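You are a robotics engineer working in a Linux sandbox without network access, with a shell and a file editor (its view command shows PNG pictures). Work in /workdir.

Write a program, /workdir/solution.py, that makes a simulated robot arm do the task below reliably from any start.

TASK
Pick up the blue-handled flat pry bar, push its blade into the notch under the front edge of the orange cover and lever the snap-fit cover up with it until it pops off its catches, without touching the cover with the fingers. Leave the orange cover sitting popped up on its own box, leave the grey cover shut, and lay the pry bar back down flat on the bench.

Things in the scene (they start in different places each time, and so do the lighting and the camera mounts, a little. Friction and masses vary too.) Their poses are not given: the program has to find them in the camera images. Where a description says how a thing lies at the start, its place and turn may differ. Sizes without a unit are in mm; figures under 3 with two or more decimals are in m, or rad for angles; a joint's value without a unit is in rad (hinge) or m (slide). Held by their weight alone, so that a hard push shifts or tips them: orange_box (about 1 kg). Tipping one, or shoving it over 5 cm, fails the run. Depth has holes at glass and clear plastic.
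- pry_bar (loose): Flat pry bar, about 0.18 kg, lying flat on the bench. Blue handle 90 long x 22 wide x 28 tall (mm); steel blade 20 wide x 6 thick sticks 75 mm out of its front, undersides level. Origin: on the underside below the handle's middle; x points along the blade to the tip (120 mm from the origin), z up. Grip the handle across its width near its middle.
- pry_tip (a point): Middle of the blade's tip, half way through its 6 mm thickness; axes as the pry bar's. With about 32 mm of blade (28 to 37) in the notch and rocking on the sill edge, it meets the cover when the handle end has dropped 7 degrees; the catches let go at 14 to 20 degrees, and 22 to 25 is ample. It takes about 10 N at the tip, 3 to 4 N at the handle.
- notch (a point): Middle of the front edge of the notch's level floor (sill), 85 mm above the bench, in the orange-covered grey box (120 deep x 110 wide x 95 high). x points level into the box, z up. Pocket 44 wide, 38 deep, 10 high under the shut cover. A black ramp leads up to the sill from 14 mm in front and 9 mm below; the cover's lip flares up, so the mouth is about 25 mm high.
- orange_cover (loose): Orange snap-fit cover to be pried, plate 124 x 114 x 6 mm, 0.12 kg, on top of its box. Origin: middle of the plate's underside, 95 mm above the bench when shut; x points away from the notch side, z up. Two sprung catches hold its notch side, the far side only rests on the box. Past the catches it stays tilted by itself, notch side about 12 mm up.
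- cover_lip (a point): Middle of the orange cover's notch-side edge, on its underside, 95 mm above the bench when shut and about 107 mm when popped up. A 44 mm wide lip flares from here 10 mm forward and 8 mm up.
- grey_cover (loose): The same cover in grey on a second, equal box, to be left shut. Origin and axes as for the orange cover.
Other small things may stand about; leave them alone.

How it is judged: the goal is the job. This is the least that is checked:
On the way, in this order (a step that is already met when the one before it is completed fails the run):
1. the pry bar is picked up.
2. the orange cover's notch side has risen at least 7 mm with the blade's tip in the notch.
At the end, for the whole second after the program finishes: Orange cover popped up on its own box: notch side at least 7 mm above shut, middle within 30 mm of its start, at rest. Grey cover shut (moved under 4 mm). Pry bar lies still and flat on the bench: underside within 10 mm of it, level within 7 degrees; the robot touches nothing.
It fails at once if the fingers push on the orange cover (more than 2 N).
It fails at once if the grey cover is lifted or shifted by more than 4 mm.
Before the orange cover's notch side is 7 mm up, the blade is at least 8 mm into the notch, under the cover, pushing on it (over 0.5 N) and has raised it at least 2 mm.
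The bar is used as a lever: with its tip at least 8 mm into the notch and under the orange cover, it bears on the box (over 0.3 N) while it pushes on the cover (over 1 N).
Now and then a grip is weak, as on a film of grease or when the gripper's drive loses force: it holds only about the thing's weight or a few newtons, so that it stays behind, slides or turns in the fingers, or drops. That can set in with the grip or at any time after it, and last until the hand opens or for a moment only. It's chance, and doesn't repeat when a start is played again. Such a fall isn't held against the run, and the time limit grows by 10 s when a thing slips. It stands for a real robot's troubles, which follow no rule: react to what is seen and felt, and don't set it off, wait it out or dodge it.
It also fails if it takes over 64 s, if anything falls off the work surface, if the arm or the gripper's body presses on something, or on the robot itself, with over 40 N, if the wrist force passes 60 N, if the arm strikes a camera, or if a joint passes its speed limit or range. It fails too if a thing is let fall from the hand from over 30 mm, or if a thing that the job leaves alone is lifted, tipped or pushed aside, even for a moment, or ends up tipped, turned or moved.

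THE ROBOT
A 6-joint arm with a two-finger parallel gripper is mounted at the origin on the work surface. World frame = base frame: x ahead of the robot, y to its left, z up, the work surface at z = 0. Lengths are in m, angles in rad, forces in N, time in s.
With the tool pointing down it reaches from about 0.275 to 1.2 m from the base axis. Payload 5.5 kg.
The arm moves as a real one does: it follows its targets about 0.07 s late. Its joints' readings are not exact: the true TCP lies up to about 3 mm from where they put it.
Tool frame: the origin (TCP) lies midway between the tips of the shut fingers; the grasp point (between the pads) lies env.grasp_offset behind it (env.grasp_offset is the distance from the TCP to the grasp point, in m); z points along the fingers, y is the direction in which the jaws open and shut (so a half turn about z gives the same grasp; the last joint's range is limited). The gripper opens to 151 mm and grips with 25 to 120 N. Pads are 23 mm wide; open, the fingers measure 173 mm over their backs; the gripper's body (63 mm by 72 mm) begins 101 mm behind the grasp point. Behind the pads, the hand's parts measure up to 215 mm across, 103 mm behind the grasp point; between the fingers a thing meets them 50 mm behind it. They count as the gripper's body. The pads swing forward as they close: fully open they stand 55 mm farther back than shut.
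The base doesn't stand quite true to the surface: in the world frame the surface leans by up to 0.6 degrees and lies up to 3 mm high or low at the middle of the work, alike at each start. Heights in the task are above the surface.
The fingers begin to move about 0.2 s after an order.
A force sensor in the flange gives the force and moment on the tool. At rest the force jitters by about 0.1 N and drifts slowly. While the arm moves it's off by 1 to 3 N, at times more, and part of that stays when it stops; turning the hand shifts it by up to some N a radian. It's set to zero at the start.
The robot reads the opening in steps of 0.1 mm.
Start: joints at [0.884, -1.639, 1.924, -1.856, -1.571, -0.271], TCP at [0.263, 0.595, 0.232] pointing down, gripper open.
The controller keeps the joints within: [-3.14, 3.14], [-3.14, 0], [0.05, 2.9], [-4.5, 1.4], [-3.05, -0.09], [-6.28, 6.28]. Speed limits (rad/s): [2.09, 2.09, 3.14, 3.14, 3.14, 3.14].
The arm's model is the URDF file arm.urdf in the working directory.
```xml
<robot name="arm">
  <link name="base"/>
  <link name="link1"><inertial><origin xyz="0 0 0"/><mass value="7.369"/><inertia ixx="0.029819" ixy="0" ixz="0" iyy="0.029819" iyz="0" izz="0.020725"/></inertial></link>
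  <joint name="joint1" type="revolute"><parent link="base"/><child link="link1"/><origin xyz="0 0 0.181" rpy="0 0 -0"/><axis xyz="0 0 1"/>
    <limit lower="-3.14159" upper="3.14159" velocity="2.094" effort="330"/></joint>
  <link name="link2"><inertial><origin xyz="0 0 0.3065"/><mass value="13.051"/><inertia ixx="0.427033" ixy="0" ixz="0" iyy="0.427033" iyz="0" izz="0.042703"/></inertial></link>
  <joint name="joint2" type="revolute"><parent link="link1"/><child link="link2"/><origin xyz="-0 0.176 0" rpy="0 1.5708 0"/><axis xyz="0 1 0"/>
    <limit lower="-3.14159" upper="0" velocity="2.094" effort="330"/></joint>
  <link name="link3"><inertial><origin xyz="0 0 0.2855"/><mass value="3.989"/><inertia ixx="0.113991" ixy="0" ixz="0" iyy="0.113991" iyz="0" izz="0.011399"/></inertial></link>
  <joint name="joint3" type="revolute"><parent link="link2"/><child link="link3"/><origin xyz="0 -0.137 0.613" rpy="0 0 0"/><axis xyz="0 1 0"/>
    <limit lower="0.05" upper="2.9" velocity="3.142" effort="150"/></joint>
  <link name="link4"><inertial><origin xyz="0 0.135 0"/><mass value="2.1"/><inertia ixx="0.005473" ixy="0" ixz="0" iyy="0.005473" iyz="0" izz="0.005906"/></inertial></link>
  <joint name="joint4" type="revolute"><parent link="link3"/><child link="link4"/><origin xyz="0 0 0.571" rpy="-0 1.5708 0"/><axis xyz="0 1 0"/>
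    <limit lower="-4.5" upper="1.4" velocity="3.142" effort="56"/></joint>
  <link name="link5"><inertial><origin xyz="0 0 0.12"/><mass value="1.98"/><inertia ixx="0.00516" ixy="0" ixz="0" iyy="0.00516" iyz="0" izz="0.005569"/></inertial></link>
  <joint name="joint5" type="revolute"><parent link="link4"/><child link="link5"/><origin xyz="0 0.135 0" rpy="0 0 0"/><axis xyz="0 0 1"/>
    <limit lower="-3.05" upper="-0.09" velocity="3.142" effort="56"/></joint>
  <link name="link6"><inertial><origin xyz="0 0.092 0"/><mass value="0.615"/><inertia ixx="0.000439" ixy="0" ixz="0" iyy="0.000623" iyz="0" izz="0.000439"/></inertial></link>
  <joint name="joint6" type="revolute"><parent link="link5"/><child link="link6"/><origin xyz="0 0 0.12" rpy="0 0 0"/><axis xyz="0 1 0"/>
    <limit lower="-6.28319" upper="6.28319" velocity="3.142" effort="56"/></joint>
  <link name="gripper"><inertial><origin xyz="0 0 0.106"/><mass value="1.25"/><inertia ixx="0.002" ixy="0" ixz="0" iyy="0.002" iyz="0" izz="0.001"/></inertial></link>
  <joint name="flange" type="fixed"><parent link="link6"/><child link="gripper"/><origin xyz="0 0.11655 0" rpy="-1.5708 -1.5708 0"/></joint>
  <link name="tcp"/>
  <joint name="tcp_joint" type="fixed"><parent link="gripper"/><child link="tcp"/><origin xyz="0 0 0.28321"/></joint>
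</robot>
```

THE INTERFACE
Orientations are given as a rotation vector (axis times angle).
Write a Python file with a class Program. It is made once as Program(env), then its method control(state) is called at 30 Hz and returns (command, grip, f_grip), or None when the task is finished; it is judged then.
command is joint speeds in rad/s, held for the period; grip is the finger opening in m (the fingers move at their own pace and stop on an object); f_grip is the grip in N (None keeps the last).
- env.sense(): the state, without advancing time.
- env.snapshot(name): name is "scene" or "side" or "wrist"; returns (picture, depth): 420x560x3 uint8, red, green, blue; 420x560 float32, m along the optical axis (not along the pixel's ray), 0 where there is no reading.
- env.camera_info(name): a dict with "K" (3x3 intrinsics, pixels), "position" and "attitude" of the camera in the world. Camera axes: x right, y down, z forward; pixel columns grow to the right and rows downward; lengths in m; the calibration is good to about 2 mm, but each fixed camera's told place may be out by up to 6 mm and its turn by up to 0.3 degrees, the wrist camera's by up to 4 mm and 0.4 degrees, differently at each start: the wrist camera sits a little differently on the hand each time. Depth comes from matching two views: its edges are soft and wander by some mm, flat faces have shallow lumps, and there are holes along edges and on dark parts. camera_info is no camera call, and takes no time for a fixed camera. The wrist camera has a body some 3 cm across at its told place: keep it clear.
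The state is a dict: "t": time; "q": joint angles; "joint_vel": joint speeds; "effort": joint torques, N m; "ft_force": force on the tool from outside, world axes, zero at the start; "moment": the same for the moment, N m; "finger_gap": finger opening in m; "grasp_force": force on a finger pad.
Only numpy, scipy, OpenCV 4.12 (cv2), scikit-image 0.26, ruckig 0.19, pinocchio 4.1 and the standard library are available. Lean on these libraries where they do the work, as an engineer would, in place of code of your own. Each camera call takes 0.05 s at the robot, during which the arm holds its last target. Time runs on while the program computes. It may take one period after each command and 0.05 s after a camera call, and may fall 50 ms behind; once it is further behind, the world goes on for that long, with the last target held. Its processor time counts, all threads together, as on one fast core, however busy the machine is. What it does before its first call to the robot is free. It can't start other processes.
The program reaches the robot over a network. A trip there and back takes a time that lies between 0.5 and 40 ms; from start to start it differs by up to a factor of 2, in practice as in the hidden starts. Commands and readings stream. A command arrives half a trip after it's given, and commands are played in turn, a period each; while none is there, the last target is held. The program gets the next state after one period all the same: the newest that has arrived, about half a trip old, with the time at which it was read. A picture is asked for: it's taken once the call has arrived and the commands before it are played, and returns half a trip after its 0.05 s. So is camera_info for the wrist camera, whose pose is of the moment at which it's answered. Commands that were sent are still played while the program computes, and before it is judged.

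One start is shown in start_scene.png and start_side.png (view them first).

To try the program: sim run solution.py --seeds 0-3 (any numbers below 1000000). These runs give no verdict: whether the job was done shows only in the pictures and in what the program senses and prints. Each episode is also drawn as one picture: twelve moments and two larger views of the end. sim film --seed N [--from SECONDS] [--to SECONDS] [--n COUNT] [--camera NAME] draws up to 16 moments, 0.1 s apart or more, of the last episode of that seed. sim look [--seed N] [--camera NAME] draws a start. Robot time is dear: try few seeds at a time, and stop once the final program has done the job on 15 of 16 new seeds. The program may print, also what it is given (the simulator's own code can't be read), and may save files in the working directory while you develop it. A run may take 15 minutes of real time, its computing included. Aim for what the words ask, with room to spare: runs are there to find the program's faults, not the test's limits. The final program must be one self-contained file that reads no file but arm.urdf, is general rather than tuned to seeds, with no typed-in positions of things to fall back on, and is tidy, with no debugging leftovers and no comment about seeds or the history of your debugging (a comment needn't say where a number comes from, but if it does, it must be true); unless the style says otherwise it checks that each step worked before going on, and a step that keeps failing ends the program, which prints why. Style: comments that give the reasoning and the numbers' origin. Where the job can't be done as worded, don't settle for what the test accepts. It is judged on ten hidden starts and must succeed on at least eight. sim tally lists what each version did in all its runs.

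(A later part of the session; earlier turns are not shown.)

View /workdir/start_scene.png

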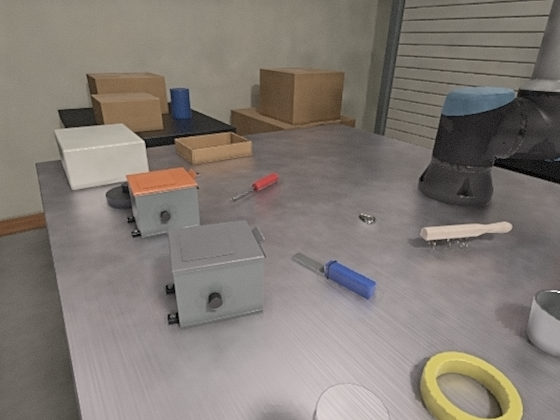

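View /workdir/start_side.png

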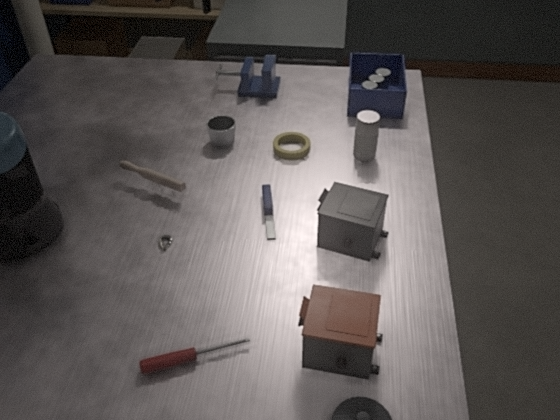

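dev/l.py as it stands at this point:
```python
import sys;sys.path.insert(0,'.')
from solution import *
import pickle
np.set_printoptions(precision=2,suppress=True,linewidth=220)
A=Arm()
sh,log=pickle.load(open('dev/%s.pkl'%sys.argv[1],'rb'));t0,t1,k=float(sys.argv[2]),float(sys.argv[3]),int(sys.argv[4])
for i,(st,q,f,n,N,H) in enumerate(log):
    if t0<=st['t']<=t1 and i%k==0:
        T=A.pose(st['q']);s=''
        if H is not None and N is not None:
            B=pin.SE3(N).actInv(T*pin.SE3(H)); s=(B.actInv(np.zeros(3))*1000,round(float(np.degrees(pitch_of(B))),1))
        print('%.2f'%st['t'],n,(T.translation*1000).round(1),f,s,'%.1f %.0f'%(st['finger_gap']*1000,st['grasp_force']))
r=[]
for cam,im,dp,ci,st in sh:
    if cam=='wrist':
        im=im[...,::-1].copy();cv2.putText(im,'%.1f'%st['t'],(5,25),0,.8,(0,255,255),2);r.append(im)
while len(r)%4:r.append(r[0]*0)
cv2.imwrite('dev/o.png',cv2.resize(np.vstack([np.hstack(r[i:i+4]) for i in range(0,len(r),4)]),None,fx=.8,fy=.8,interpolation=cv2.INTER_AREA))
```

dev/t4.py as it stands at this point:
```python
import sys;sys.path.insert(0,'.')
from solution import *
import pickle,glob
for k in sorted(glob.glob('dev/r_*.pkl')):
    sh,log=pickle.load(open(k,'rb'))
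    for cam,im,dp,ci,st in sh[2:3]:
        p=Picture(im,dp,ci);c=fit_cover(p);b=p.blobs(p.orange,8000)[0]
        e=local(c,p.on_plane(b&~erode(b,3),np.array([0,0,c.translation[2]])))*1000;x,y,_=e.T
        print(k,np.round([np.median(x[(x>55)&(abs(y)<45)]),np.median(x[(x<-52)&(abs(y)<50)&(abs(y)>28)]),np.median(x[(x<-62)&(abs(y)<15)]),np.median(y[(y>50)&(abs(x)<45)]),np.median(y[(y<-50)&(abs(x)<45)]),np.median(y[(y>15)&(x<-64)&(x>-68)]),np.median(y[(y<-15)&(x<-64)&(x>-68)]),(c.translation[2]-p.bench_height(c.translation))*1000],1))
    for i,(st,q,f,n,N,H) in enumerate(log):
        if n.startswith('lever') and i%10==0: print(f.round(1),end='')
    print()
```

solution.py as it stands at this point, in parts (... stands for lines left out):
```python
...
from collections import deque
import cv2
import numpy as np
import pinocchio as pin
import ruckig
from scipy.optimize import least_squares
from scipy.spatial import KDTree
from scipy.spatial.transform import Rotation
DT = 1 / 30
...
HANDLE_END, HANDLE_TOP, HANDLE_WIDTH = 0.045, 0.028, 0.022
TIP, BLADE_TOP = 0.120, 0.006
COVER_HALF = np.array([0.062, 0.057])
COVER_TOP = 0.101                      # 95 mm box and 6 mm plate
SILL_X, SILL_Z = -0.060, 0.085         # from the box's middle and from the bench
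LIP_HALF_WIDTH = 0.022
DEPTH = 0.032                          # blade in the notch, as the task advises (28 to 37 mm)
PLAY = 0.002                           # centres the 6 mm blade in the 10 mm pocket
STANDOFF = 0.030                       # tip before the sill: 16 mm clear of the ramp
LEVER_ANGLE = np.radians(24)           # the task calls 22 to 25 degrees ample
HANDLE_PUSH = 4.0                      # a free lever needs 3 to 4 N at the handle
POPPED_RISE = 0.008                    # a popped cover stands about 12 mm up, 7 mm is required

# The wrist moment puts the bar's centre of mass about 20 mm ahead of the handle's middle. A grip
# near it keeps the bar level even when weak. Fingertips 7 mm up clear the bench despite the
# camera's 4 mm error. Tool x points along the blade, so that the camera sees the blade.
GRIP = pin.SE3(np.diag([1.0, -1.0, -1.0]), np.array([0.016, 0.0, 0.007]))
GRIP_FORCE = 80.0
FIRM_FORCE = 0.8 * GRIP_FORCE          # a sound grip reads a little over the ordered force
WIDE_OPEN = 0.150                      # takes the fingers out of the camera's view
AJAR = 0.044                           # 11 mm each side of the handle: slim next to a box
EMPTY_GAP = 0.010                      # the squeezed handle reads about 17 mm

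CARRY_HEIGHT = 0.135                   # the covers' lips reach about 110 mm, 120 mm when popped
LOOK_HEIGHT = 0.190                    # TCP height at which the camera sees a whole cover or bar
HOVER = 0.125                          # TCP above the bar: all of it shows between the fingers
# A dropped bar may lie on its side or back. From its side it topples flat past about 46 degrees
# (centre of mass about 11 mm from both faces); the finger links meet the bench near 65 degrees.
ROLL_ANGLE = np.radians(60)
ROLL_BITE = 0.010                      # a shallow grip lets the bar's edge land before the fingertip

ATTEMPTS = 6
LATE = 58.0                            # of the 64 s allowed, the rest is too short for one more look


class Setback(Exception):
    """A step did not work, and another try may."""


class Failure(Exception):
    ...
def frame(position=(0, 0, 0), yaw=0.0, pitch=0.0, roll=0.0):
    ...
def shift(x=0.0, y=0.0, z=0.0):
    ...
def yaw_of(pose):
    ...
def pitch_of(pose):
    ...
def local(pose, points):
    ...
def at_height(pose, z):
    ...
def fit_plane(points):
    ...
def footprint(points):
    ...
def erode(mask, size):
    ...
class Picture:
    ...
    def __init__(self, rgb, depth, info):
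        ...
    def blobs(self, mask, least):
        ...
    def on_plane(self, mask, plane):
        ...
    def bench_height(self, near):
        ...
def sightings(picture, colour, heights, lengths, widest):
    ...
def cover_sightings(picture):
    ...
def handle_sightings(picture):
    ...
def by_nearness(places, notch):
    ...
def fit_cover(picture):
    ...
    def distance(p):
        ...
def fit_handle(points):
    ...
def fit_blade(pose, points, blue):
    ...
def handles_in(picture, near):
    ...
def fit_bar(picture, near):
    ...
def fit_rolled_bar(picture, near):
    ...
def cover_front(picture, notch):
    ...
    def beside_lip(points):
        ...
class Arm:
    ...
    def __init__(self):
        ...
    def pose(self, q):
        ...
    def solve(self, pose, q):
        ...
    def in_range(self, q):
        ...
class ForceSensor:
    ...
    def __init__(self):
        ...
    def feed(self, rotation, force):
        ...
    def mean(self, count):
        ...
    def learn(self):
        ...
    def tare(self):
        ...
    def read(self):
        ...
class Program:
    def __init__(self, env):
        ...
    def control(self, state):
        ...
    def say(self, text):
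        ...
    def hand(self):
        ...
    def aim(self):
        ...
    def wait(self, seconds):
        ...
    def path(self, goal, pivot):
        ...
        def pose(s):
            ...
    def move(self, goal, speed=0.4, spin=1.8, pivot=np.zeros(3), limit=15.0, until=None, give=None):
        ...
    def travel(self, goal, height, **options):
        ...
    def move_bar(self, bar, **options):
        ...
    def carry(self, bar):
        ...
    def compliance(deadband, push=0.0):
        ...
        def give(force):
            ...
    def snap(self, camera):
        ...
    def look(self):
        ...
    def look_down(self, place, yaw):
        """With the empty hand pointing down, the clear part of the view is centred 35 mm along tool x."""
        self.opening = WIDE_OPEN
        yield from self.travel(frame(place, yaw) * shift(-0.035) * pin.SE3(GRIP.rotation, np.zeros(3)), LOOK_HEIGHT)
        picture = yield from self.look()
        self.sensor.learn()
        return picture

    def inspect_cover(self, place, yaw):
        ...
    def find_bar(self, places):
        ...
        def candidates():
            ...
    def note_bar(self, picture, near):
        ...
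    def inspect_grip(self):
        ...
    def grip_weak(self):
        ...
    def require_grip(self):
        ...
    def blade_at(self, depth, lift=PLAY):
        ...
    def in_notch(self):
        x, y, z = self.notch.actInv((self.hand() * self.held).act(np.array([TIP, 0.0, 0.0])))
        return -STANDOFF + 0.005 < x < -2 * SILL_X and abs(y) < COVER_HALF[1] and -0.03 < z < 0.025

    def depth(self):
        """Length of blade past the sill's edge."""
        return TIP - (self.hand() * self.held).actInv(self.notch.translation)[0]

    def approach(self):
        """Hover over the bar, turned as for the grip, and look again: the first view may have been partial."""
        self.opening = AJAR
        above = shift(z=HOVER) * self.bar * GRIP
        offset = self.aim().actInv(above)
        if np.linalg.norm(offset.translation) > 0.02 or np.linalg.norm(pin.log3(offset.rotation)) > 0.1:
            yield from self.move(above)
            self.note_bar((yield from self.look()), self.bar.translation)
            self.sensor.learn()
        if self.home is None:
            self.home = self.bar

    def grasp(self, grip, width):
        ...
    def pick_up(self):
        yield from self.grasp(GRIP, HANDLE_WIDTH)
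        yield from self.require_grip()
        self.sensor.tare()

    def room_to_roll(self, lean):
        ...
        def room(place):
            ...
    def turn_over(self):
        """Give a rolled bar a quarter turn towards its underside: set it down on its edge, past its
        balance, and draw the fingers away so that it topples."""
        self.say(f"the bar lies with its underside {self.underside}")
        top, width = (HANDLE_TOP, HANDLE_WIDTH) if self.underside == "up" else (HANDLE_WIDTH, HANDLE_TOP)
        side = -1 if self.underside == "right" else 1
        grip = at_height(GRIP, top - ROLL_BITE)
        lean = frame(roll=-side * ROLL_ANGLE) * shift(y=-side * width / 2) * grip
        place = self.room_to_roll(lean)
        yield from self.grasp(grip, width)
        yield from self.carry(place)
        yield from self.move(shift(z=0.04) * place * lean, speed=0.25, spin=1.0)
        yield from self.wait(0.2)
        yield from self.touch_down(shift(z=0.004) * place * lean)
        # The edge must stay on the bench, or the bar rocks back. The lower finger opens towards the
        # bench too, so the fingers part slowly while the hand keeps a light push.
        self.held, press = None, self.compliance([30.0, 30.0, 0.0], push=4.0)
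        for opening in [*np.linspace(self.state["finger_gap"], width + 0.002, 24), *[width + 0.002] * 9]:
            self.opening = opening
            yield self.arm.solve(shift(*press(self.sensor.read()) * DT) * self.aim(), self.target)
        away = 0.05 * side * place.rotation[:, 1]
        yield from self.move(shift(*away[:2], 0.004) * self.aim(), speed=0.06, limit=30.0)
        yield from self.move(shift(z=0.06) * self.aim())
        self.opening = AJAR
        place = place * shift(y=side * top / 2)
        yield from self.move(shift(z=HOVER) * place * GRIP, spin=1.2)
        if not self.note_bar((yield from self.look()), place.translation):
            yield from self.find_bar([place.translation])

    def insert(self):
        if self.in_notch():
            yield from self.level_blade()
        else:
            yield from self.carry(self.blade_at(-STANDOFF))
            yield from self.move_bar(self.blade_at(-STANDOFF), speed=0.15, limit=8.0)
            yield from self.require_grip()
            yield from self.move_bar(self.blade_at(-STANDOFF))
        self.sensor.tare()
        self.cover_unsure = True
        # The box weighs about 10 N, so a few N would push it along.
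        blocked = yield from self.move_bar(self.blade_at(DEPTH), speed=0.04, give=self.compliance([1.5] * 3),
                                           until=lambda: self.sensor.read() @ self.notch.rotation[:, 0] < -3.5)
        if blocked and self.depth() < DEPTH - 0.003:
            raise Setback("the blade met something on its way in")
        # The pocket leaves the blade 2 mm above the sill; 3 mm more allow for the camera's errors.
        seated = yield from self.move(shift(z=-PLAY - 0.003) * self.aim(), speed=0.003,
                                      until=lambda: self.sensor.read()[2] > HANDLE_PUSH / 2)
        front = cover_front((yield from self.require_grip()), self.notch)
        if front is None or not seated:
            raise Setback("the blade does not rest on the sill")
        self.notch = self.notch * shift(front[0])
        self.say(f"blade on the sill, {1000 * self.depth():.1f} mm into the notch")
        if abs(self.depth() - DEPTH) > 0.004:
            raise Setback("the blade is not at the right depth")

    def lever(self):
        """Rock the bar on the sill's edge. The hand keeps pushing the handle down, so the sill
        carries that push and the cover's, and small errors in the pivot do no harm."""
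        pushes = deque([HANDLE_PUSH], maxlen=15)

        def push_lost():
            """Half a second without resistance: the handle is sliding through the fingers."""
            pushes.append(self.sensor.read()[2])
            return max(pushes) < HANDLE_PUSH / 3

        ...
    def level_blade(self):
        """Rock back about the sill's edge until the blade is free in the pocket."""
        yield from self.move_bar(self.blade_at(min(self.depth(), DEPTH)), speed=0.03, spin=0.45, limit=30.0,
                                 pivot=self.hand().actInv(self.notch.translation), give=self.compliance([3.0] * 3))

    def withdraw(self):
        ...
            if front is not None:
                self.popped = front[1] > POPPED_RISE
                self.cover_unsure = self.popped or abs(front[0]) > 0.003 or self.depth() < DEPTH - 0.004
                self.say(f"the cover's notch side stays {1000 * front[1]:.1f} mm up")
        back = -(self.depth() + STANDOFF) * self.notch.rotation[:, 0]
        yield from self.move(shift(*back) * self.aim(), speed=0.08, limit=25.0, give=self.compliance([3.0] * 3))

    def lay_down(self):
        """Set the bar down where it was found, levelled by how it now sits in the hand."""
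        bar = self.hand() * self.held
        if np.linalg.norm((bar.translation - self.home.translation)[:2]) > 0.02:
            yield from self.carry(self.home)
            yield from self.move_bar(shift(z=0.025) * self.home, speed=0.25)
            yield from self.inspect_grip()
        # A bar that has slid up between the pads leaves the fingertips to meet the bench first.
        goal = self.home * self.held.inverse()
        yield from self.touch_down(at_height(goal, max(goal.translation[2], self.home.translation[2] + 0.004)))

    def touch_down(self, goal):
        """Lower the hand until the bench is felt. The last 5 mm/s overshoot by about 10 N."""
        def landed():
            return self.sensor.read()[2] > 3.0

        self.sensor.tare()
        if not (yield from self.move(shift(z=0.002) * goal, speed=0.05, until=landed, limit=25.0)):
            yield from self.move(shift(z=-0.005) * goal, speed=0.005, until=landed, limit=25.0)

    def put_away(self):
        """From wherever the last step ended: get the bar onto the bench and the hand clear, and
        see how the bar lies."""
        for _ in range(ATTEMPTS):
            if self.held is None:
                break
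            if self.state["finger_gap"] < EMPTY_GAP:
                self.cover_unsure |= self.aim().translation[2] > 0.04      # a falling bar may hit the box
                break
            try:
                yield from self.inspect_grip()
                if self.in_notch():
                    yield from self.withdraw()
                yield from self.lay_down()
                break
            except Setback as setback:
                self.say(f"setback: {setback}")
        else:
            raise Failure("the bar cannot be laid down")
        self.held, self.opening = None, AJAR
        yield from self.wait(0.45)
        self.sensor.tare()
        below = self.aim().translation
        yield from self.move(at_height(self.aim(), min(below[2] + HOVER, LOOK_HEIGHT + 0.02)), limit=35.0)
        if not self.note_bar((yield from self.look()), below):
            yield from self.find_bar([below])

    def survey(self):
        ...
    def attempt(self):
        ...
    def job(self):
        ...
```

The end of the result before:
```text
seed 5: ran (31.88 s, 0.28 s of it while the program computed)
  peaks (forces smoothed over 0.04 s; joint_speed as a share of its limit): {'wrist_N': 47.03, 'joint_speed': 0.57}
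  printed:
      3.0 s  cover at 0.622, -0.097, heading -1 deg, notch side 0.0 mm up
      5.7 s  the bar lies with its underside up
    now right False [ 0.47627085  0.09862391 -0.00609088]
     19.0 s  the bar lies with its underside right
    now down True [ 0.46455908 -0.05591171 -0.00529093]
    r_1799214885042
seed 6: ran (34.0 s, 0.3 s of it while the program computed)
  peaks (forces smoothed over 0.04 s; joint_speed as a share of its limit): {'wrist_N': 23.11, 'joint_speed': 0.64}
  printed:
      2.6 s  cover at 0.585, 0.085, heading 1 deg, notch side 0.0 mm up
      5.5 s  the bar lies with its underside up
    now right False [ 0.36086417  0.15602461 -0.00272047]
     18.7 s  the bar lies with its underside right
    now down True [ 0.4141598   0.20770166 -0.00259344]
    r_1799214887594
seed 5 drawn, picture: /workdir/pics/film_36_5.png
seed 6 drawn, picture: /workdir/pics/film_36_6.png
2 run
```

```bash
cd /workdir; python3 dev/l.py r_1799214885042 0 40 1 | sed 's/(array.*)//' | python3 -c "
import sys,re
for l in sys.stdin:
    f=[float(x) for x in re.findall(r'\[([^\]]*)\]',l)[1].split()]
    if max(map(abs,f))>13: print(l,end='')
"
```

View /workdir/pics/film_36_6.png

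```text
7.62 turn_over/grasp/wait [423.1 119.1  11.3] [-6.28 -0.6  16.79]  20.7 23
7.65 turn_over/grasp/wait [423.9 119.   11.9] [-9.42  0.16 31.75]  16.8 74
7.68 turn_over/grasp/wait [424.3 118.9  12.2] [-4.41  1.22 22.04]  15.9 84
7.72 turn_over/grasp/wait [424.3 118.9  12.2] [-2.03  0.83 14.54]  15.9 84
7.75 turn_over/grasp/wait [424.3 118.9  12.2] [-1.82  0.85 15.64]  15.9 84
7.78 turn_over/grasp/wait [424.3 118.9  12.2] [-1.61  0.7  15.68]  15.9 84
7.82 turn_over/grasp/wait [424.3 118.9  12.2] [-1.68  0.65 15.62]  15.9 84
7.85 turn_over/grasp/move [424.3 118.9  12.2] [-1.75  0.8  15.58]  15.9 84
7.88 turn_over/grasp/move [424.3 118.9  12.2] [-1.6   0.87 15.67]  15.9 84
7.92 turn_over/grasp/move [424.3 118.9  12.2] [-1.25  0.85 15.06]  15.9 84
14.65 turn_over/touch_down/move [464.7 104.4  14.6] [-3.4  -4.   13.09]  15.8 96
14.68 turn_over [464.7 104.4  14.6] [-4.37 -4.86 16.04]  15.8 98
14.72 turn_over [464.7 104.4  14.6] [-5.07 -5.4  17.69]  15.8 98
14.75 turn_over [464.7 104.4  14.6] [-5.1  -5.21 17.45]  15.8 98
14.78 turn_over [464.7 104.4  14.7] [-4.6  -4.42 15.58]  15.8 95
20.97 turn_over/grasp/wait [460.3  98.5   6. ] [-6.56  4.79 22.25]  26.3 32
21.00 turn_over/grasp/wait [461.2  98.4   6.7] [-8.16  5.08 32.43]  22.7 81
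21.03 turn_over/grasp/wait [461.4  98.4   6.8] [-1.99  4.72 21.78]  22.6 83
21.07 turn_over/grasp/wait [461.4  98.4   6.8] [-1.23  4.6  19.06]  22.6 83
21.10 turn_over/grasp/wait [461.4  98.4   6.8] [-1.38  4.59 19.53]  22.6 83
21.13 turn_over/grasp/wait [461.4  98.4   6.8] [-1.42  4.45 19.58]  22.6 83
21.17 turn_over/grasp/wait [461.4  98.4   6.8] [-1.27  4.46 19.5 ]  22.6 83
21.20 turn_over/grasp/wait [461.4  98.4   6.8] [-1.19  4.5  19.37]  22.6 83
21.23 turn_over/grasp/move [461.4  98.4   6.8] [-1.24  4.43 19.32]  22.6 83
21.27 turn_over/grasp/move [461.4  98.4   6.8] [-1.25  4.53 19.33]  22.6 83
21.30 turn_over/grasp/move [461.4  98.4   6.8] [-0.91  4.58 18.75]  22.6 83
21.33 turn_over/grasp/move [461.4  98.4   6.9] [ 0.99  4.53 14.84]  22.6 82
26.10 turn_over [451.4 -83.5  18.3] [-11.31  17.31  22.67]  22.5 107
26.13 turn_over [451.4 -83.6  18.2] [-19.26  29.47  35.13]  22.5 111
26.17 turn_over [451.4 -83.5  18.3] [-20.91  31.74  37.38]  22.5 110
26.20 turn_over [451.4 -83.5  18.4] [-18.83  27.74  33.55]  22.5 105
26.23 turn_over [451.4 -83.5  18.5] [-14.8   21.16  26.69]  22.5 100
26.27 turn_over [451.3 -83.4  18.7] [-10.83  14.37  19.22]  22.5 95
26.30 turn_over [451.3 -83.4  18.8] [-7.48  9.04 13.01]  22.5 91
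```

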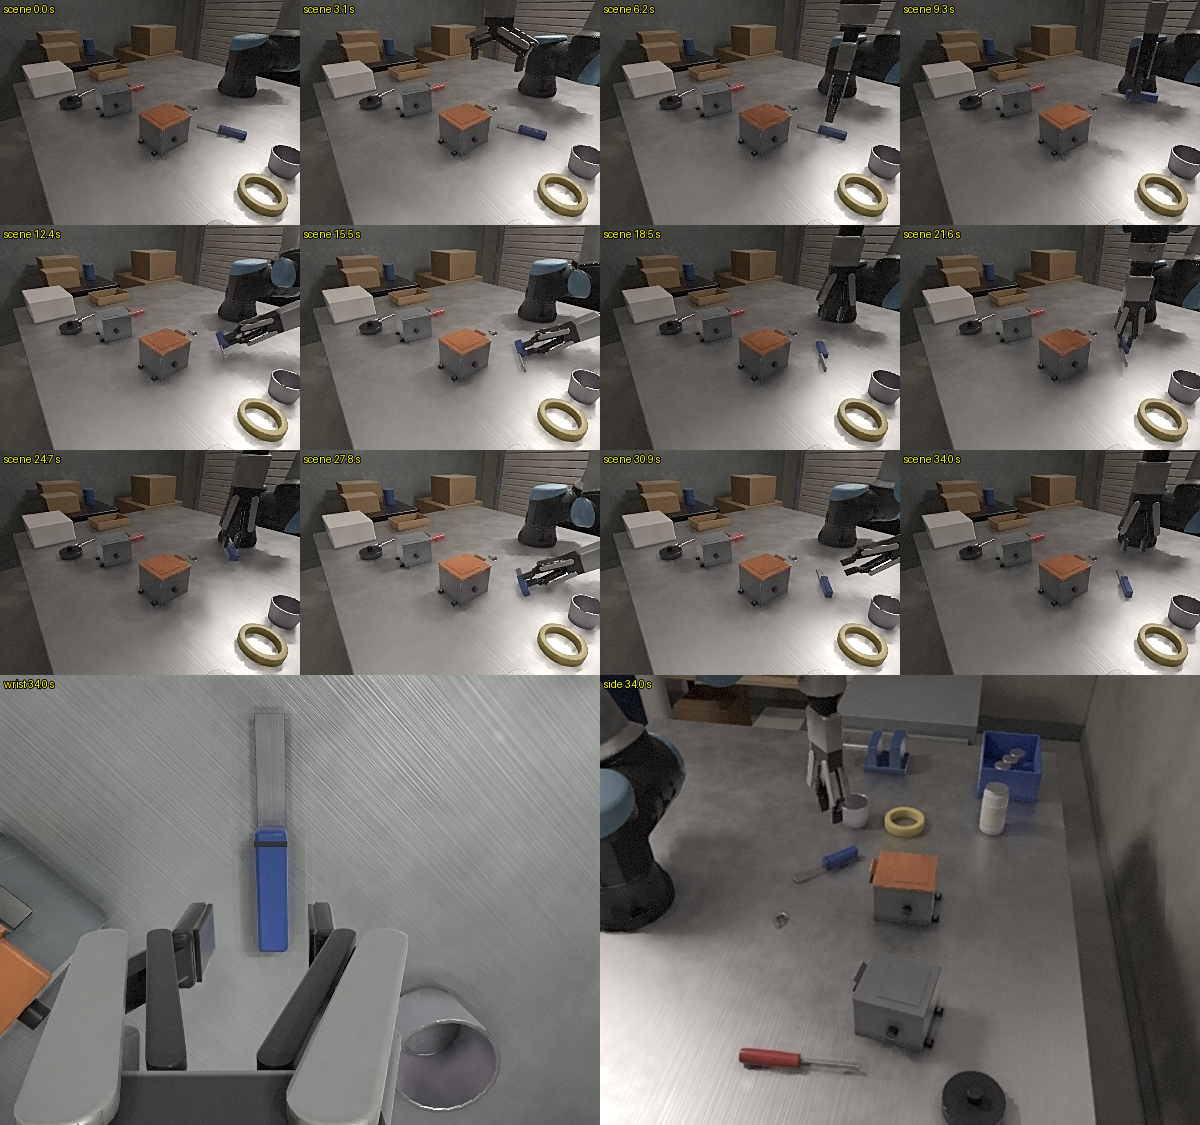

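```bash
cd /workdir; python3 - <<'E'
s=open('solution.py').read()
def sub(a,b,new):
    global s
    i=s.index(a);j=s.index(b,i) if b else len(s);s=s[:i]+new+s[j:]
def rep(a,b):
    global s
    assert a in s,a;s=s.replace(a,b)
rep("yield from self.touch_down(shift(z=0.004) * place * lean)","yield from self.touch_down(shift(z=0.003) * place * lean, doubt=0.008)")
sub("    def lay_down(","    def put_away(",'''    def lay_down(self):
        """Set the bar down, levelled by how it now sits in the hand: straight back if it has only
        just been lifted, or else where it lay at the start."""
        place = self.bar
        if np.linalg.norm((self.hand() * self.held).translation - place.translation) > 0.03 or abs(pitch_of(place)) > 0.05:
            place = self.home
            yield from self.carry(place)
            yield from self.move_bar(shift(z=0.025) * place, speed=0.25)
            yield from self.inspect_grip()
        # A bar that has slid up between the pads leaves the fingertips to meet the bench first.
        goal = place * self.held.inverse()
        yield from self.touch_down(at_height(goal, max(goal.translation[2], place.translation[2] + 0.005)), doubt=0.004)

    def touch_down(self, goal, doubt):
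        """Lower the hand until the bench is felt, slowly within the doubt about its height:
        stopping from 5 mm/s costs 10 to 20 N."""
        def landed():
            return self.sensor.read()[2] > 3.0

        self.sensor.tare()
        if self.aim().translation[2] > goal.translation[2] + doubt:
            if (yield from self.move(shift(z=doubt) * goal, speed=0.04, until=landed, limit=25.0)):
                return
        yield from self.move(shift(z=-doubt) * goal, speed=0.005, until=landed, limit=25.0)

''')
rep('''    def approach(self):''','''    def grip(self):
        """The hand in the loose bar's frame. It follows a leaning bar only as far as it tilts for
        levering: any further and the arm would fold onto itself at a near box."""
        pitch = pitch_of(self.bar)
        excess = pitch - np.clip(pitch, -LEVER_ANGLE, LEVER_ANGLE)
        return frame(GRIP.translation, pitch=-excess) * DOWN

    def approach(self):''')
rep("above = shift(z=HOVER) * self.bar * GRIP","above = shift(z=HOVER) * self.bar * self.grip()")
rep("yield from self.grasp(GRIP, HANDLE_WIDTH)","yield from self.grasp(self.grip(), HANDLE_WIDTH)")
rep("GRIP = pin.SE3(np.diag([1.0, -1.0, -1.0]), np.array([0.016, 0.0, 0.007]))","DOWN = pin.SE3(np.diag([1.0, -1.0, -1.0]), np.zeros(3))\nGRIP = pin.SE3(DOWN.rotation, np.array([0.016, 0.0, 0.007]))")
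rep("pin.SE3(GRIP.rotation, np.zeros(3))","DOWN")
rep('''        yield from self.grasp(grip, width)
        yield from self.carry''','''        yield from self.grasp(grip, width)
        if self.grip_weak():
            raise Setback("the grip on the rolled bar is not firm")
        yield from self.carry''')
open('solution.py','w').write(s)
E
mk(){ (cat solution.py dev/rec.txt; cat) > dev/inj_$1.py; sim run dev/inj_$1.py --seeds $1 | grep -v "drawn\|^1 run"; }
mk 14 <<'E'
_R=Program
class Program(_R):
    once=True
    def lever(s):
        if s.once:
            s.once=False; yield from s.wait(1.5); raise Setback('INJECTED lever failure')
        yield from _R.lever(s)
E
mk 1 <<'E'
_R=Program
class Program(_R):
    once=True
    def lever(s):
        if s.once:
            s.once=False; s.held=None; raise Setback('INJECTED bar left in notch')
        yield from _R.lever(s)
E
(echo "PHASE='lay_down/carry';AFTER=28"; cat dev/inj.txt) | mk 8
(echo "PHASE='insert/carry';AFTER=45"; cat dev/inj.txt) | mk 5
(echo "PHASE='withdraw/level';AFTER=5"; cat dev/inj.txt) | mk 6
```

```text
seed 14: ran (65.33 s, 1.32 s of it while the program computed)
  peaks (forces smoothed over 0.04 s; joint_speed as a share of its limit): {'wrist_N': 17.45, 'joint_speed': 0.56}
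  printed:
      4.3 s  cover at 0.726, -0.228, heading 14 deg, notch side 0.0 mm up
     18.8 s  blade on the sill, 31.7 mm into the notch
     20.4 s  setback: INJECTED lever failure
     21.4 s  the cover's notch side stays 0.0 mm up
     34.1 s  setback: the pad force fell on the way
     37.8 s  cover at 0.726, -0.228, heading 13 deg, notch side -0.0 mm up
     50.4 s  blade on the sill, 32.0 mm into the notch
     55.5 s  the cover's notch side stays 11.9 mm up
     63.9 s  done: the cover is popped and the bar lies flat on the bench
    r_1799215043995
seed 1: stopped at 64.00 s: out of time (64.0 s, 1.21 s of it while the program computed)
  peaks (forces smoothed over 0.04 s; joint_speed as a share of its limit): {'wrist_N': 18.52, 'joint_speed': 0.71}
  printed:
      4.0 s  cover at 0.565, -0.154, heading 16 deg, notch side 0.0 mm up
     17.8 s  blade on the sill, 31.5 mm into the notch
     17.8 s  setback: INJECTED bar left in notch
     20.6 s  cover at 0.561, -0.155, heading 16 deg, notch side 1.4 mm up
     26.8 s  blade on the sill, 27.9 mm into the notch
     26.8 s  setback: the blade is not at the right depth
     28.0 s  the cover's notch side stays -0.8 mm up
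     39.0 s  cover at 0.565, -0.154, heading 16 deg, notch side -0.1 mm up
     51.4 s  blade on the sill, 31.5 mm into the notch
     56.5 s  the cover's notch side stays 11.1 mm up
seed 8: ran (43.81 s, 0.73 s of it while the program computed)
  peaks (forces smoothed over 0.04 s; joint_speed as a share of its limit): {'wrist_N': 23.36, 'joint_speed': 0.72}
  printed:
      3.2 s  cover at 0.678, 0.260, heading 11 deg, notch side 0.0 mm up
     15.9 s  blade on the sill, 31.9 mm into the notch
     21.0 s  the cover's notch side stays 11.3 mm up
    INJECT 23.0583
     23.4 s  setback: the pad force fell on the way
     23.9 s  setback: the bar slid out of the fingers
     26.7 s  cover at 0.681, 0.261, heading 11 deg, notch side 11.8 mm up
     28.6 s  the bar lies with its underside left
     42.4 s  done: the cover is popped and the bar lies flat on the bench
    r_1799215159225
seed 5: stopped at 64.00 s: out of time (64.0 s, 0.59 s of it while the program computed)
  peaks (forces smoothed over 0.04 s; joint_speed as a share of its limit): {'wrist_N': 21.32, 'joint_speed': 0.73}
  printed:
      3.0 s  cover at 0.622, -0.097, heading -1 deg, notch side 0.0 mm up
    INJECT 10.3167
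     10.7 s  setback: the pad force fell on the way
     11.1 s  setback: the bar slid out of the fingers
     13.8 s  cover at 0.622, -0.097, heading -1 deg, notch side 0.1 mm up
     15.4 s  the bar lies with its underside up
     29.2 s  the bar lies with its underside left
     41.4 s  the bar lies with its underside left
     53.5 s  the bar lies with its underside left
seed 6: ran (23.82 s, 0.39 s of it while the program computed)
  peaks (forces smoothed over 0.04 s; joint_speed as a share of its limit): {'wrist_N': 19.02, 'joint_speed': 0.71}
  printed:
      2.6 s  cover at 0.585, 0.085, heading 1 deg, notch side 0.0 mm up
     15.2 s  blade on the sill, 31.8 mm into the notch
    INJECT 18.9583
     19.8 s  setback: the bar slid out of the fingers
     22.5 s  cover at 0.588, 0.086, heading 1 deg, notch side 11.8 mm up
     22.5 s  done: the cover is popped and the bar lies flat on the bench
    r_1799215249986
```

```bash
cd /workdir; cat > dev/t6.py <<'E'
import sys;sys.path.insert(0,'.')
from solution import *
import pickle,glob
np.set_printoptions(precision=1,suppress=True,linewidth=200)
A=Arm()
for f in sorted(glob.glob('dev/r_*.pkl')):
  sh,log=pickle.load(open(f,'rb'));o=[]
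  for cam,im,dp,ci,st in sh:
    if cam=='wrist' and abs(st['finger_gap']-.044)<.001 and len(o)<2:
        p=Picture(im,dp,ci);H=A.pose(st['q']);P=local(H,p.points)*1000
        m=p.valid&(abs(P[...,0])<18)&(abs(P[...,1])<40)&(abs(P[...,2]+10)<25)
        m2=p.valid&(abs(P[...,0])<30)&(abs(P[...,1])<15)&(P[...,2]<-60)&(P[...,2]>-150)
        o.append((np.percentile(P[m][:,2],[90,97,99]),np.median(P[m2],0),round(p.bench_height(np.array([.5,0,0])*0+H.translation)*1000,1),H.translation[:2]*100))
  print(f[-10:],*o)
sh,log=pickle.load(open('dev/r_1799215043995.pkl','rb'))
import itertools
for k,g in itertools.groupby(log,key=lambda l:l[3]):
    g=list(g);print('%.1f %.1f %s'%(g[0][0]['t'],len(g)/30,k.replace('attempt/','')))
E
python3 dev/t6.py; python3 dev/l.py r_1799215043995 33 34.6 2| sed 's/(array.*)//'; sim film --seed 1 --from 17.5 --to 27 --n 12 --camera wrist;  sim film --seed 5 --from 36.3 --to 39 --n 16 --camera wrist
```

```text
999573.pkl (array([-6.3,  3.4, 10.7]), array([  16.9,    2.7, -140.3]), np.float64(-1.6), array([52.1, -0.9]))
008721.pkl (array([-5.6,  4.7, 10.3]), array([  16.3,   -1.5, -140.4]), np.float64(-0.9), array([ 45.6, -10.3]))
211404.pkl (array([-4.4,  6.6, 10.6]), array([  15.2,   -0.1, -138.6]), np.float64(-4.2), array([49.1, -6.2])) (array([-5. ,  5.3, 11.3]), array([  15.2,    0. , -138.7]), np.float64(-4.2), array([49.3, -6.6]))
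213121.pkl (array([-6.5,  3.4,  9.5]), array([  18.8,   -0. , -141.1]), np.float64(0.2), array([51.8, -1.9])) (array([-6.1,  3.9,  9.8]), array([  18.9,    0.2, -141.4]), np.float64(0.1), array([51.7, -1.9]))
213516.pkl (array([-3.3,  8.8, 11.7]), array([  19.5,    0.2, -139.9]), np.float64(-2.0), array([58.9, -7.6])) (array([-5.1,  5.7, 11.1]), array([  19.5,    0. , -139.9]), np.float64(-2.0), array([58.7, -7.6]))
235487.pkl (array([-6.1,  3.2, 10.2]), array([  16.9,    2.7, -140.3]), np.float64(-1.6), array([52.1, -0.9])) (array([-5.1,  6.3, 12.3]), array([  16.8,    2.3, -139.8]), np.float64(-1.5), array([52.4, -1.5]))
344248.pkl (array([-5.8,  4. ,  9.3]), array([  18.3,   -0.6, -141.7]), np.float64(-2.7), array([38.7, 19.3])) (array([-5.6,  4.4, 11.4]), array([  18.3,   -0.4, -141.8]), np.float64(-2.7), array([38.5, 19.1]))
385421.pkl (array([-7.4,  2.4,  7.7]), array([  18.3,    1.4, -140.7]), np.float64(-1.5), array([49.7, -4.3])) (array([-7.4,  5.6, 11. ]), array([  18.3,    1.1, -140.9]), np.float64(0.4), array([62.7, -9.1]))
425050.pkl (array([-4.6,  6.4, 10.9]), array([  17.3,    1.5, -140. ]), np.float64(-1.7), array([54.7, -7.1])) (array([-6. ,  5. , 10.5]), array([  17.3,    2. , -140.3]), np.float64(-1.9), array([54.6, -5.8]))
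584513.pkl (array([-4.5,  5.1, 10.8]), array([  15.9,    2.2, -138.8]), np.float64(-4.9), array([ 41. , -13.6])) (array([-4.7,  4. ,  9.8]), array([  15.9,    2.3, -138.7]), np.float64(-4.9), array([ 40.9, -13.9]))
586008.pkl (array([-6.1,  4.4, 10.8]), array([  18. ,   -1.8, -141.6]), np.float64(-1.1), array([54.5, -9.5])) (array([-4.6,  5.5, 10.7]), array([  18.1,   -1.2, -141.2]), np.float64(-1.2), array([54. , -9.3]))
586946.pkl (array([-3.3,  6.3, 11.7]), array([  15.1,   -0.7, -138.3]), np.float64(-3.8), array([57.8,  5.7])) (array([-3.7,  5.5, 12. ]), array([  15.2,   -0.7, -138.4]), np.float64(-3.7), array([58.5,  6. ]))
596624.pkl (array([-6. ,  4.5, 12.5]), array([  19.7,    0.2, -141.4]), np.float64(-0.2), array([47.2, -6.9])) (array([-6.1,  5.1, 10.7]), array([  19.7,    0.2, -141.2]), np.float64(-0.2), array([47.2, -7.1]))
617312.pkl (array([-5.2,  5.4, 11.2]), array([  18.5,   -2.2, -141.6]), np.float64(0.6), array([50.1,  4.8])) (array([-5.8,  5.9, 12.5]), array([  18.6,   -2.1, -141.7]), np.float64(0.6), array([49.8,  5.3]))
620510.pkl (array([-6.1,  3.9, 10.6]), array([  16.2,   -1.2, -139.3]), np.float64(-4.0), array([53.6, 12.2])) (array([-5.8,  3. , 10.6]), array([  16.3,   -0.4, -139.7]), np.float64(-3.9), array([53.7, 12.2]))
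797655.pkl (array([-5.8,  4. ,  9.3]), array([  18.3,   -0.6, -141.7]), np.float64(-2.7), array([38.7, 19.3])) (array([-5.3,  5.1, 10.9]), array([  18.3,   -0.8, -141.4]), np.float64(-2.8), array([36.9, 16.8]))
799545.pkl (array([-3.4,  6.2,  9.4]), array([  21. ,   -0.4, -140.2]), np.float64(-6.8), array([42.3, 12. ])) (array([-3.6,  6.9, 12. ]), array([  21. ,   -0.6, -139.7]), np.float64(-6.2), array([46.4, 10.1]))
885042.pkl (array([-4.6,  4.9,  8.6]), array([  21. ,   -1.2, -139.7]), np.float64(-6.8), array([42.3, 12. ])) (array([-2.7,  7.9, 12. ]), array([  21. ,   -0.6, -139.9]), np.float64(-6.2), array([46.5, 10.1]))
887594.pkl (array([-5.8,  4. ,  9.3]), array([  18.3,   -0.6, -141.7]), np.float64(-2.7), array([38.7, 19.3])) (array([-5.2,  6.5, 13. ]), array([  18.3,   -0.2, -141.6]), np.float64(-2.8), array([36.9, 16.8]))
043995.pkl (array([-6.8,  3.5,  9.4]), array([  16.3,   -0.9, -139.4]), np.float64(-3.9), array([53.6, 12.2])) (array([-6.7,  3.3,  8.8]), array([  16.2,   -0.8, -139.4]), np.float64(-3.9), array([53.8, 12.2]))
159225.pkl (array([-4.6,  6.4, 10.9]), array([  17.3,    1.5, -140. ]), np.float64(-1.7), array([54.7, -7.1])) (array([-5.2,  4.5, 10.4]), array([  17.3,    1.6, -140.7]), np.float64(-3.2), array([51.5,  9.1]))
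249986.pkl (array([-5.8,  4. ,  9.3]), array([  18.3,   -0.6, -141.7]), np.float64(-2.7), array([38.7, 19.3])) (array([-6.3,  4.6, 10.7]), array([  18.2,   -1.1, -141.7]), np.float64(-1.4), array([45.3,  8.2]))
0.0 0.2 survey/wait
0.2 2.9 survey/inspect_cover/look_down/travel/move
3.1 0.3 survey/inspect_cover/look_down/look/wait
3.4 0.6 survey/inspect_cover/look_down/travel/move
4.0 0.3 survey/inspect_cover/look_down/look/wait
4.3 1.4 survey/find_bar/look_down/travel/move
5.8 0.3 survey/find_bar/look_down/look/wait
6.1 2.0 approach/move
8.2 0.3 approach/look/wait
8.5 1.5 pick_up/grasp/move
10.1 0.6 pick_up/grasp/wait
10.7 0.5 pick_up/grasp/move
11.2 0.3 pick_up/require_grip/inspect_grip/look/wait
11.5 2.8 insert/carry/travel/move
14.5 0.6 insert/move_bar/move
15.1 0.3 insert/require_grip/inspect_grip/look/wait
15.3 1.9 insert/move_bar/move
17.4 1.1 insert/move
18.5 0.3 insert/require_grip/inspect_grip/look/wait
18.8 1.5 lever/wait
20.4 0.3 put_away/inspect_grip/look/wait
20.7 0.4 put_away/withdraw/level_blade/move_bar/move
21.2 0.3 put_away/withdraw/inspect_grip/look/wait
21.4 1.0 put_away/withdraw/move
22.6 2.6 put_away/lay_down/carry/travel/move
25.2 0.8 put_away/lay_down/move_bar/move
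26.0 0.3 put_away/lay_down/inspect_grip/look/wait
26.3 1.8 put_away/lay_down/touch_down/move
28.2 0.5 put_away/wait
28.7 0.8 put_away/move
29.5 0.3 put_away/look/wait
29.8 1.5 pick_up/grasp/move
31.4 0.6 pick_up/grasp/wait
32.0 0.5 pick_up/grasp/move
32.6 0.3 pick_up/require_grip/inspect_grip/look/wait
32.8 1.1 insert/carry/travel/move
34.1 0.5 put_away/wait
34.5 0.6 put_away/move
35.2 0.3 put_away/look/wait
35.5 2.0 inspect_cover/look_down/travel/move
37.5 0.3 inspect_cover/look_down/look/wait
37.8 2.0 approach/move
39.8 0.3 approach/look/wait
40.1 1.5 pick_up/grasp/move
41.7 0.6 pick_up/grasp/wait
42.3 0.5 pick_up/grasp/move
42.9 0.3 pick_up/require_grip/inspect_grip/look/wait
43.1 2.8 insert/carry/travel/move
46.1 0.6 insert/move_bar/move
46.7 0.3 insert/require_grip/inspect_grip/look/wait
46.9 2.0 insert/move_bar/move
49.1 1.1 insert/move
50.1 0.3 insert/require_grip/inspect_grip/look/wait
50.4 3.1 lever/lever/move
53.6 0.3 put_away/inspect_grip/look/wait
53.9 1.2 put_away/withdraw/level_blade/move_bar/move
55.2 0.3 put_away/withdraw/inspect_grip/look/wait
55.5 1.0 put_away/withdraw/move
56.7 2.6 put_away/lay_down/carry/travel/move
59.2 0.8 put_away/lay_down/move_bar/move
60.1 0.3 put_away/lay_down/inspect_grip/look/wait
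60.3 1.8 put_away/lay_down/touch_down/move
62.3 0.5 put_away/wait
62.8 0.8 put_away/move
63.6 0.3 put_away/look/wait
63.9 0.0 
33.05 attempt/insert/carry/travel/move [537.3 121.3  23. ] [ 0.06  0.01 -0.02]  17.6 81
33.12 attempt/insert/carry/travel/move [537.2 121.4  23.6] [ 0.32 -0.17 -0.64]  17.6 81
33.18 attempt/insert/carry/travel/move [536.9 121.4  26.7] [ 0.43 -0.24 -1.82]  17.6 81
33.25 attempt/insert/carry/travel/move [536.7 121.4  33.9] [ 0.25 -0.51 -1.95]  17.6 81
33.32 attempt/insert/carry/travel/move [536.7 121.4  45.7] [ 0.1  -0.68 -1.88]  17.6 81
33.38 attempt/insert/carry/travel/move [536.8 121.4  61.8] [-0.49 -0.38 -1.92]  17.6 81
33.45 attempt/insert/carry/travel/move [537.1 121.4  81. ] [-0.02  0.18 -0.95]  17.6 81
33.52 attempt/insert/carry/travel/move [537.4 121.3 100.5] [-0.19  0.32  1.09]  17.6 81
33.58 attempt/insert/carry/travel/move [537.8 121.3 117.5] [-0.47 -0.14  2.1 ]  17.6 81
33.65 attempt/insert/carry/travel/move [537.9 121.3 130.2] [0.59 0.09 2.96]  17.6 81
33.72 attempt/insert/carry/travel/move [538.  121.3 138.3] [-0.19 -0.    2.92]  17.6 81
33.78 attempt/insert/carry/travel/move [537.9 121.3 142. ] [ 0.1  -0.34  1.72]  17.6 81
33.85 attempt/insert/carry/travel/move [537.7 121.3 142.6] [-0.25 -0.34  0.68]  17.6 81
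33.92 attempt/insert/carry/travel/move [537.5 120.9 142.5] [-0.36 -0.33  0.67]  17.6 80
33.98 attempt/insert/carry/travel/move [537.4 118.5 142.3] [0.27 0.81 0.82]  17.6 59
34.05 attempt/insert/carry/travel/move [537.4 113.4 142.3] [0.64 0.89 2.03]  11.3 0
34.12 attempt/put_away/wait [537.5 108.3 142.4] [ 0.38 -1.49  2.34]  0.3 0
34.18 attempt/put_away/wait [537.6 107.  142.4] [ 0.21 -0.44  1.68]  0.0 0
34.25 attempt/put_away/wait [537.6 106.9 142.4] [0.43 0.14 1.9 ]  0.0 0
34.32 attempt/put_away/wait [537.6 106.9 142.4] [0.15 0.12 1.79]  2.6 0
34.38 attempt/put_away/wait [537.6 106.9 142.4] [0.31 0.21 1.96]  13.0 0
34.45 attempt/put_away/wait [537.5 107.  142.4] [0.51 0.25 1.97]  23.6 0
34.52 attempt/put_away/wait [537.6 107.  142.4] [0.52 0.09 1.96]  34.3 0
34.58 attempt/put_away/move [537.6 107.  142.4] [-0.14 -0.04 -0.03]  43.5 0
picture: /workdir/pics/part_3_1.png
picture: /workdir/pics/part_4_5.png
```

View /workdir/pics/part_3_1.png

View /workdir/pics/part_4_5.png

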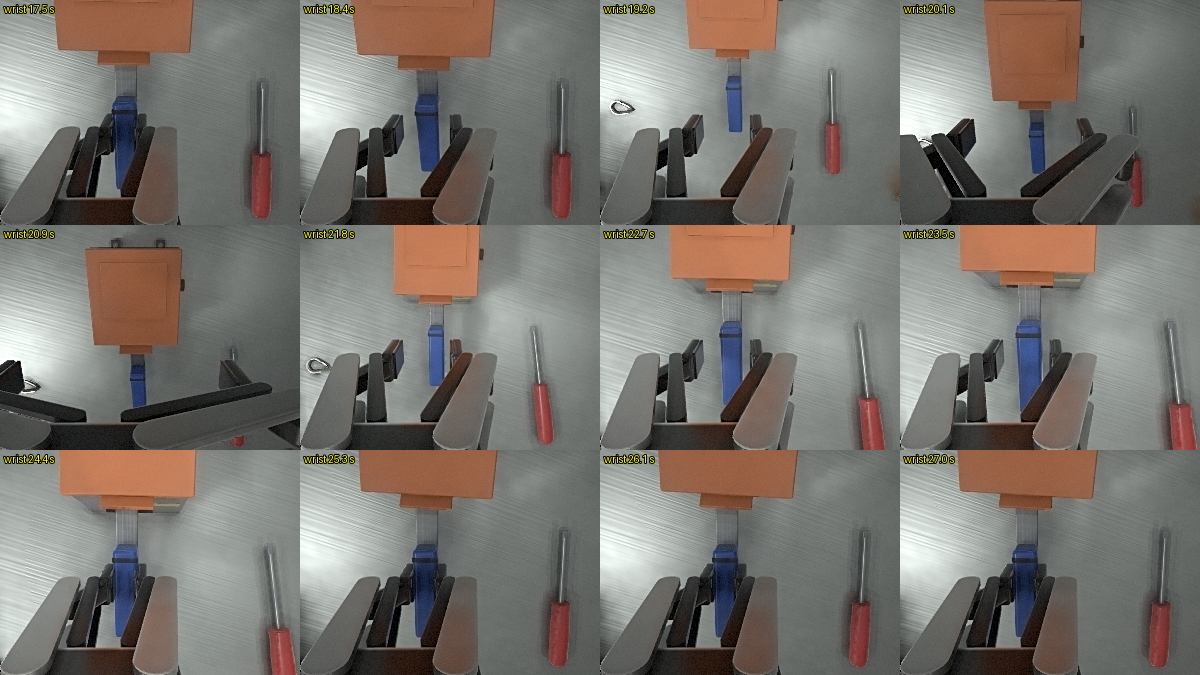

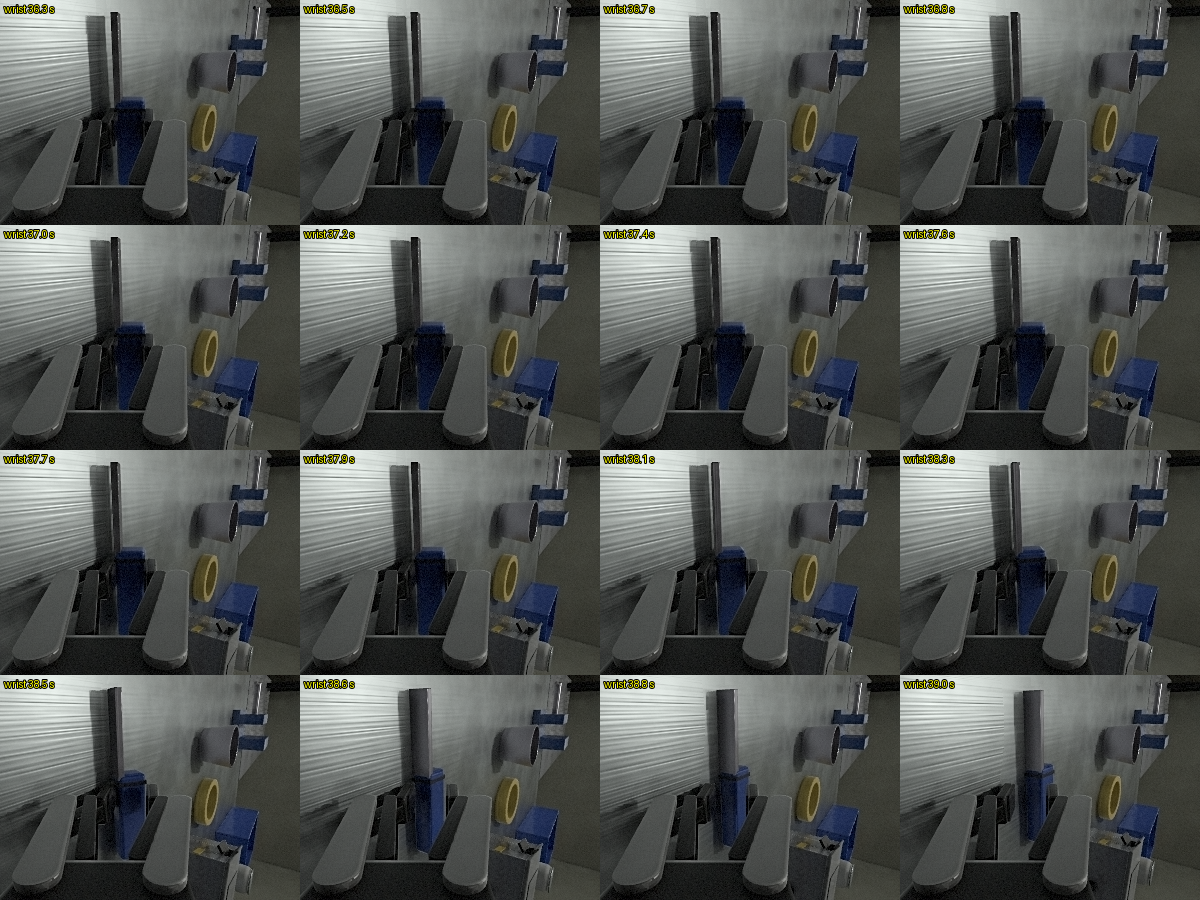

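```bash
cd /workdir; python3 - <<'E'
s=open('solution.py').read()
def sub(a,b,new):
    global s
    i=s.index(a);j=s.index(b,i) if b else len(s);s=s[:i]+new+s[j:]
def rep(a,b):
    global s
    assert a in s,a;s=s.replace(a,b)
sub("# A dropped bar may lie","ATTEMPTS = 6",'''# A dropped bar may lie on its side or back. From its side it topples flat past about 46 degrees
# (centre of mass about 11 mm from both faces). With a steeper lean or a deeper bite, the 11 mm
# thick fingertip would meet the bench before the bar's edge does.
ROLL_ANGLE = np.radians(50)
ROLL_BITE = 0.008

''')
rep("*[width + 0.002] * 9]","*[width + 0.002] * 6]")
rep("shift(*away[:2], 0.004)","shift(*away[:2], 0.006)")
rep("LATE = 58.0","LATE = 57.0")
rep('''            if self.held is None:
                break
            if self.state["finger_gap"] < EMPTY_GAP:
                self.cover_unsure |= self.aim().translation[2] > 0.04      # a falling bar may hit the box
                break
''','''            if self.held is None or self.state["finger_gap"] < EMPTY_GAP:
                break
''')
sub("    def insert(","    def lever(",'''    def insert(self):
        if not self.in_notch():
            yield from self.carry(self.blade_at(-STANDOFF))
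            yield from self.move_bar(self.blade_at(-STANDOFF), speed=0.15, limit=8.0)
            yield from self.require_grip()
        self.cover_unsure = True
        for _ in range(2):
            yield from self.level_blade()
            yield from self.seat_blade()
            self.say(f"blade on the sill, {1000 * self.depth():.1f} mm into the notch")
            if abs(self.depth() - DEPTH) < 0.003:
                return
        raise Setback("the blade is not at the right depth")

    def seat_blade(self):
        """Push the blade in, lower it onto the sill, and measure grip and notch in one picture."""
        self.sensor.tare()
        # The box weighs about 10 N, so a few N would push it along.
        blocked = yield from self.move_bar(self.blade_at(DEPTH), speed=0.04, give=self.compliance([1.5] * 3),
                                           until=lambda: self.sensor.read() @ self.notch.rotation[:, 0] < -3.5)
        if blocked and self.depth() < DEPTH - 0.003:
            raise Setback("the blade met something on its way in")
        # The pocket leaves the blade 2 mm above the sill; 3 mm more allow for the camera's errors.
        seated = yield from self.move(shift(z=-PLAY - 0.003) * self.aim(), speed=0.003,
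                                      until=lambda: self.sensor.read()[2] > HANDLE_PUSH / 2)
        front = cover_front((yield from self.require_grip()), self.notch)
        if front is None or not seated:
            raise Setback("the blade does not rest on the sill")
        self.notch = self.notch * shift(front[0])

''')
rep('"""Rock back about the sill\'s edge until the blade is free in the pocket."""','"""Turn the bar about the sill\'s edge until it is level, in line with the pocket and clear of its floor."""')
open('solution.py','w').write(s)
E
mk(){ (cat solution.py dev/rec.txt; cat) > dev/inj_$1.py; sim run dev/inj_$1.py --seeds $1 | grep -v "drawn\|^1 run"; }
mk 1 <<'E'
_R=Program
class Program(_R):
    once=True
    def lever(s):
        if s.once:
            s.once=False; s.held=None; raise Setback('INJECTED bar left in notch')
        yield from _R.lever(s)
E
(echo "PHASE='insert/carry';AFTER=45"; cat dev/inj.txt) | mk 5
mk 10 < dev/roll.txt;  mk 13 < dev/roll.txt
```

```text
seed 1: ran (46.38 s, 0.82 s of it while the program computed)
  peaks (forces smoothed over 0.04 s; joint_speed as a share of its limit): {'wrist_N': 18.53, 'joint_speed': 0.71}
  printed:
      4.0 s  cover at 0.565, -0.154, heading 16 deg, notch side 0.0 mm up
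     17.7 s  blade on the sill, 31.4 mm into the notch
     17.7 s  setback: INJECTED bar left in notch
     20.5 s  cover at 0.561, -0.155, heading 16 deg, notch side 1.7 mm up
     26.7 s  blade on the sill, 27.6 mm into the notch
     28.9 s  blade on the sill, 32.1 mm into the notch
     33.9 s  the cover's notch side stays 11.1 mm up
     45.0 s  cover at 0.566, -0.154, heading 16 deg, notch side 11.9 mm up
     45.0 s  done: the cover is popped and the bar lies flat on the bench
    r_1799215395441
seed 5: ran (75.07 s, 1.45 s of it while the program computed)
  peaks (forces smoothed over 0.04 s; joint_speed as a share of its limit): {'wrist_N': 23.16, 'joint_speed': 0.67}
  printed:
      3.0 s  cover at 0.622, -0.097, heading -1 deg, notch side 0.0 mm up
    INJECT 10.3083
     10.6 s  setback: the pad force fell on the way
     11.1 s  setback: the bar slid out of the fingers
     14.1 s  the bar lies with its underside up
     27.5 s  the bar lies with its underside left
     29.7 s  setback: the grip on the rolled bar is not firm
     32.8 s  the bar lies with its underside left
     48.1 s  the bar moved in the fingers by 14.0 mm and 0.0 deg
     48.1 s  setback: the grip is not firm (pad force 88 N)
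     60.9 s  blade on the sill, 32.2 mm into the notch
     66.0 s  the cover's notch side stays 11.3 mm up
     73.6 s  done: the cover is popped and the bar lies flat on the bench
    r_1799215485092
seed 10: ran (33.66 s, 0.31 s of it while the program computed)
  peaks (forces smoothed over 0.04 s; joint_speed as a share of its limit): {'wrist_N': 25.25, 'joint_speed': 0.61}
  printed:
      2.6 s  cover at 0.654, 0.113, heading -5 deg, notch side 0.0 mm up
      5.9 s  the bar lies with its underside up
    now right False [ 0.42548718 -0.19767536 -0.00420951]
     19.8 s  the bar lies with its underside right
    now down True [ 0.45547021 -0.1704392  -0.00425375]
    r_1799215515533
seed 13: ran (35.89 s, 0.33 s of it while the program computed)
  peaks (forces smoothed over 0.04 s; joint_speed as a share of its limit): {'wrist_N': 23.27, 'joint_speed': 0.56}
  printed:
      3.4 s  cover at 0.660, -0.215, heading -2 deg, notch side 0.0 mm up
      7.3 s  the bar lies with its underside up
    now right False [ 0.45418207 -0.17638382  0.00160662]
     21.6 s  the bar lies with its underside right
    now down True [ 0.43217837 -0.19002664  0.00141867]
    r_1799215552571
```

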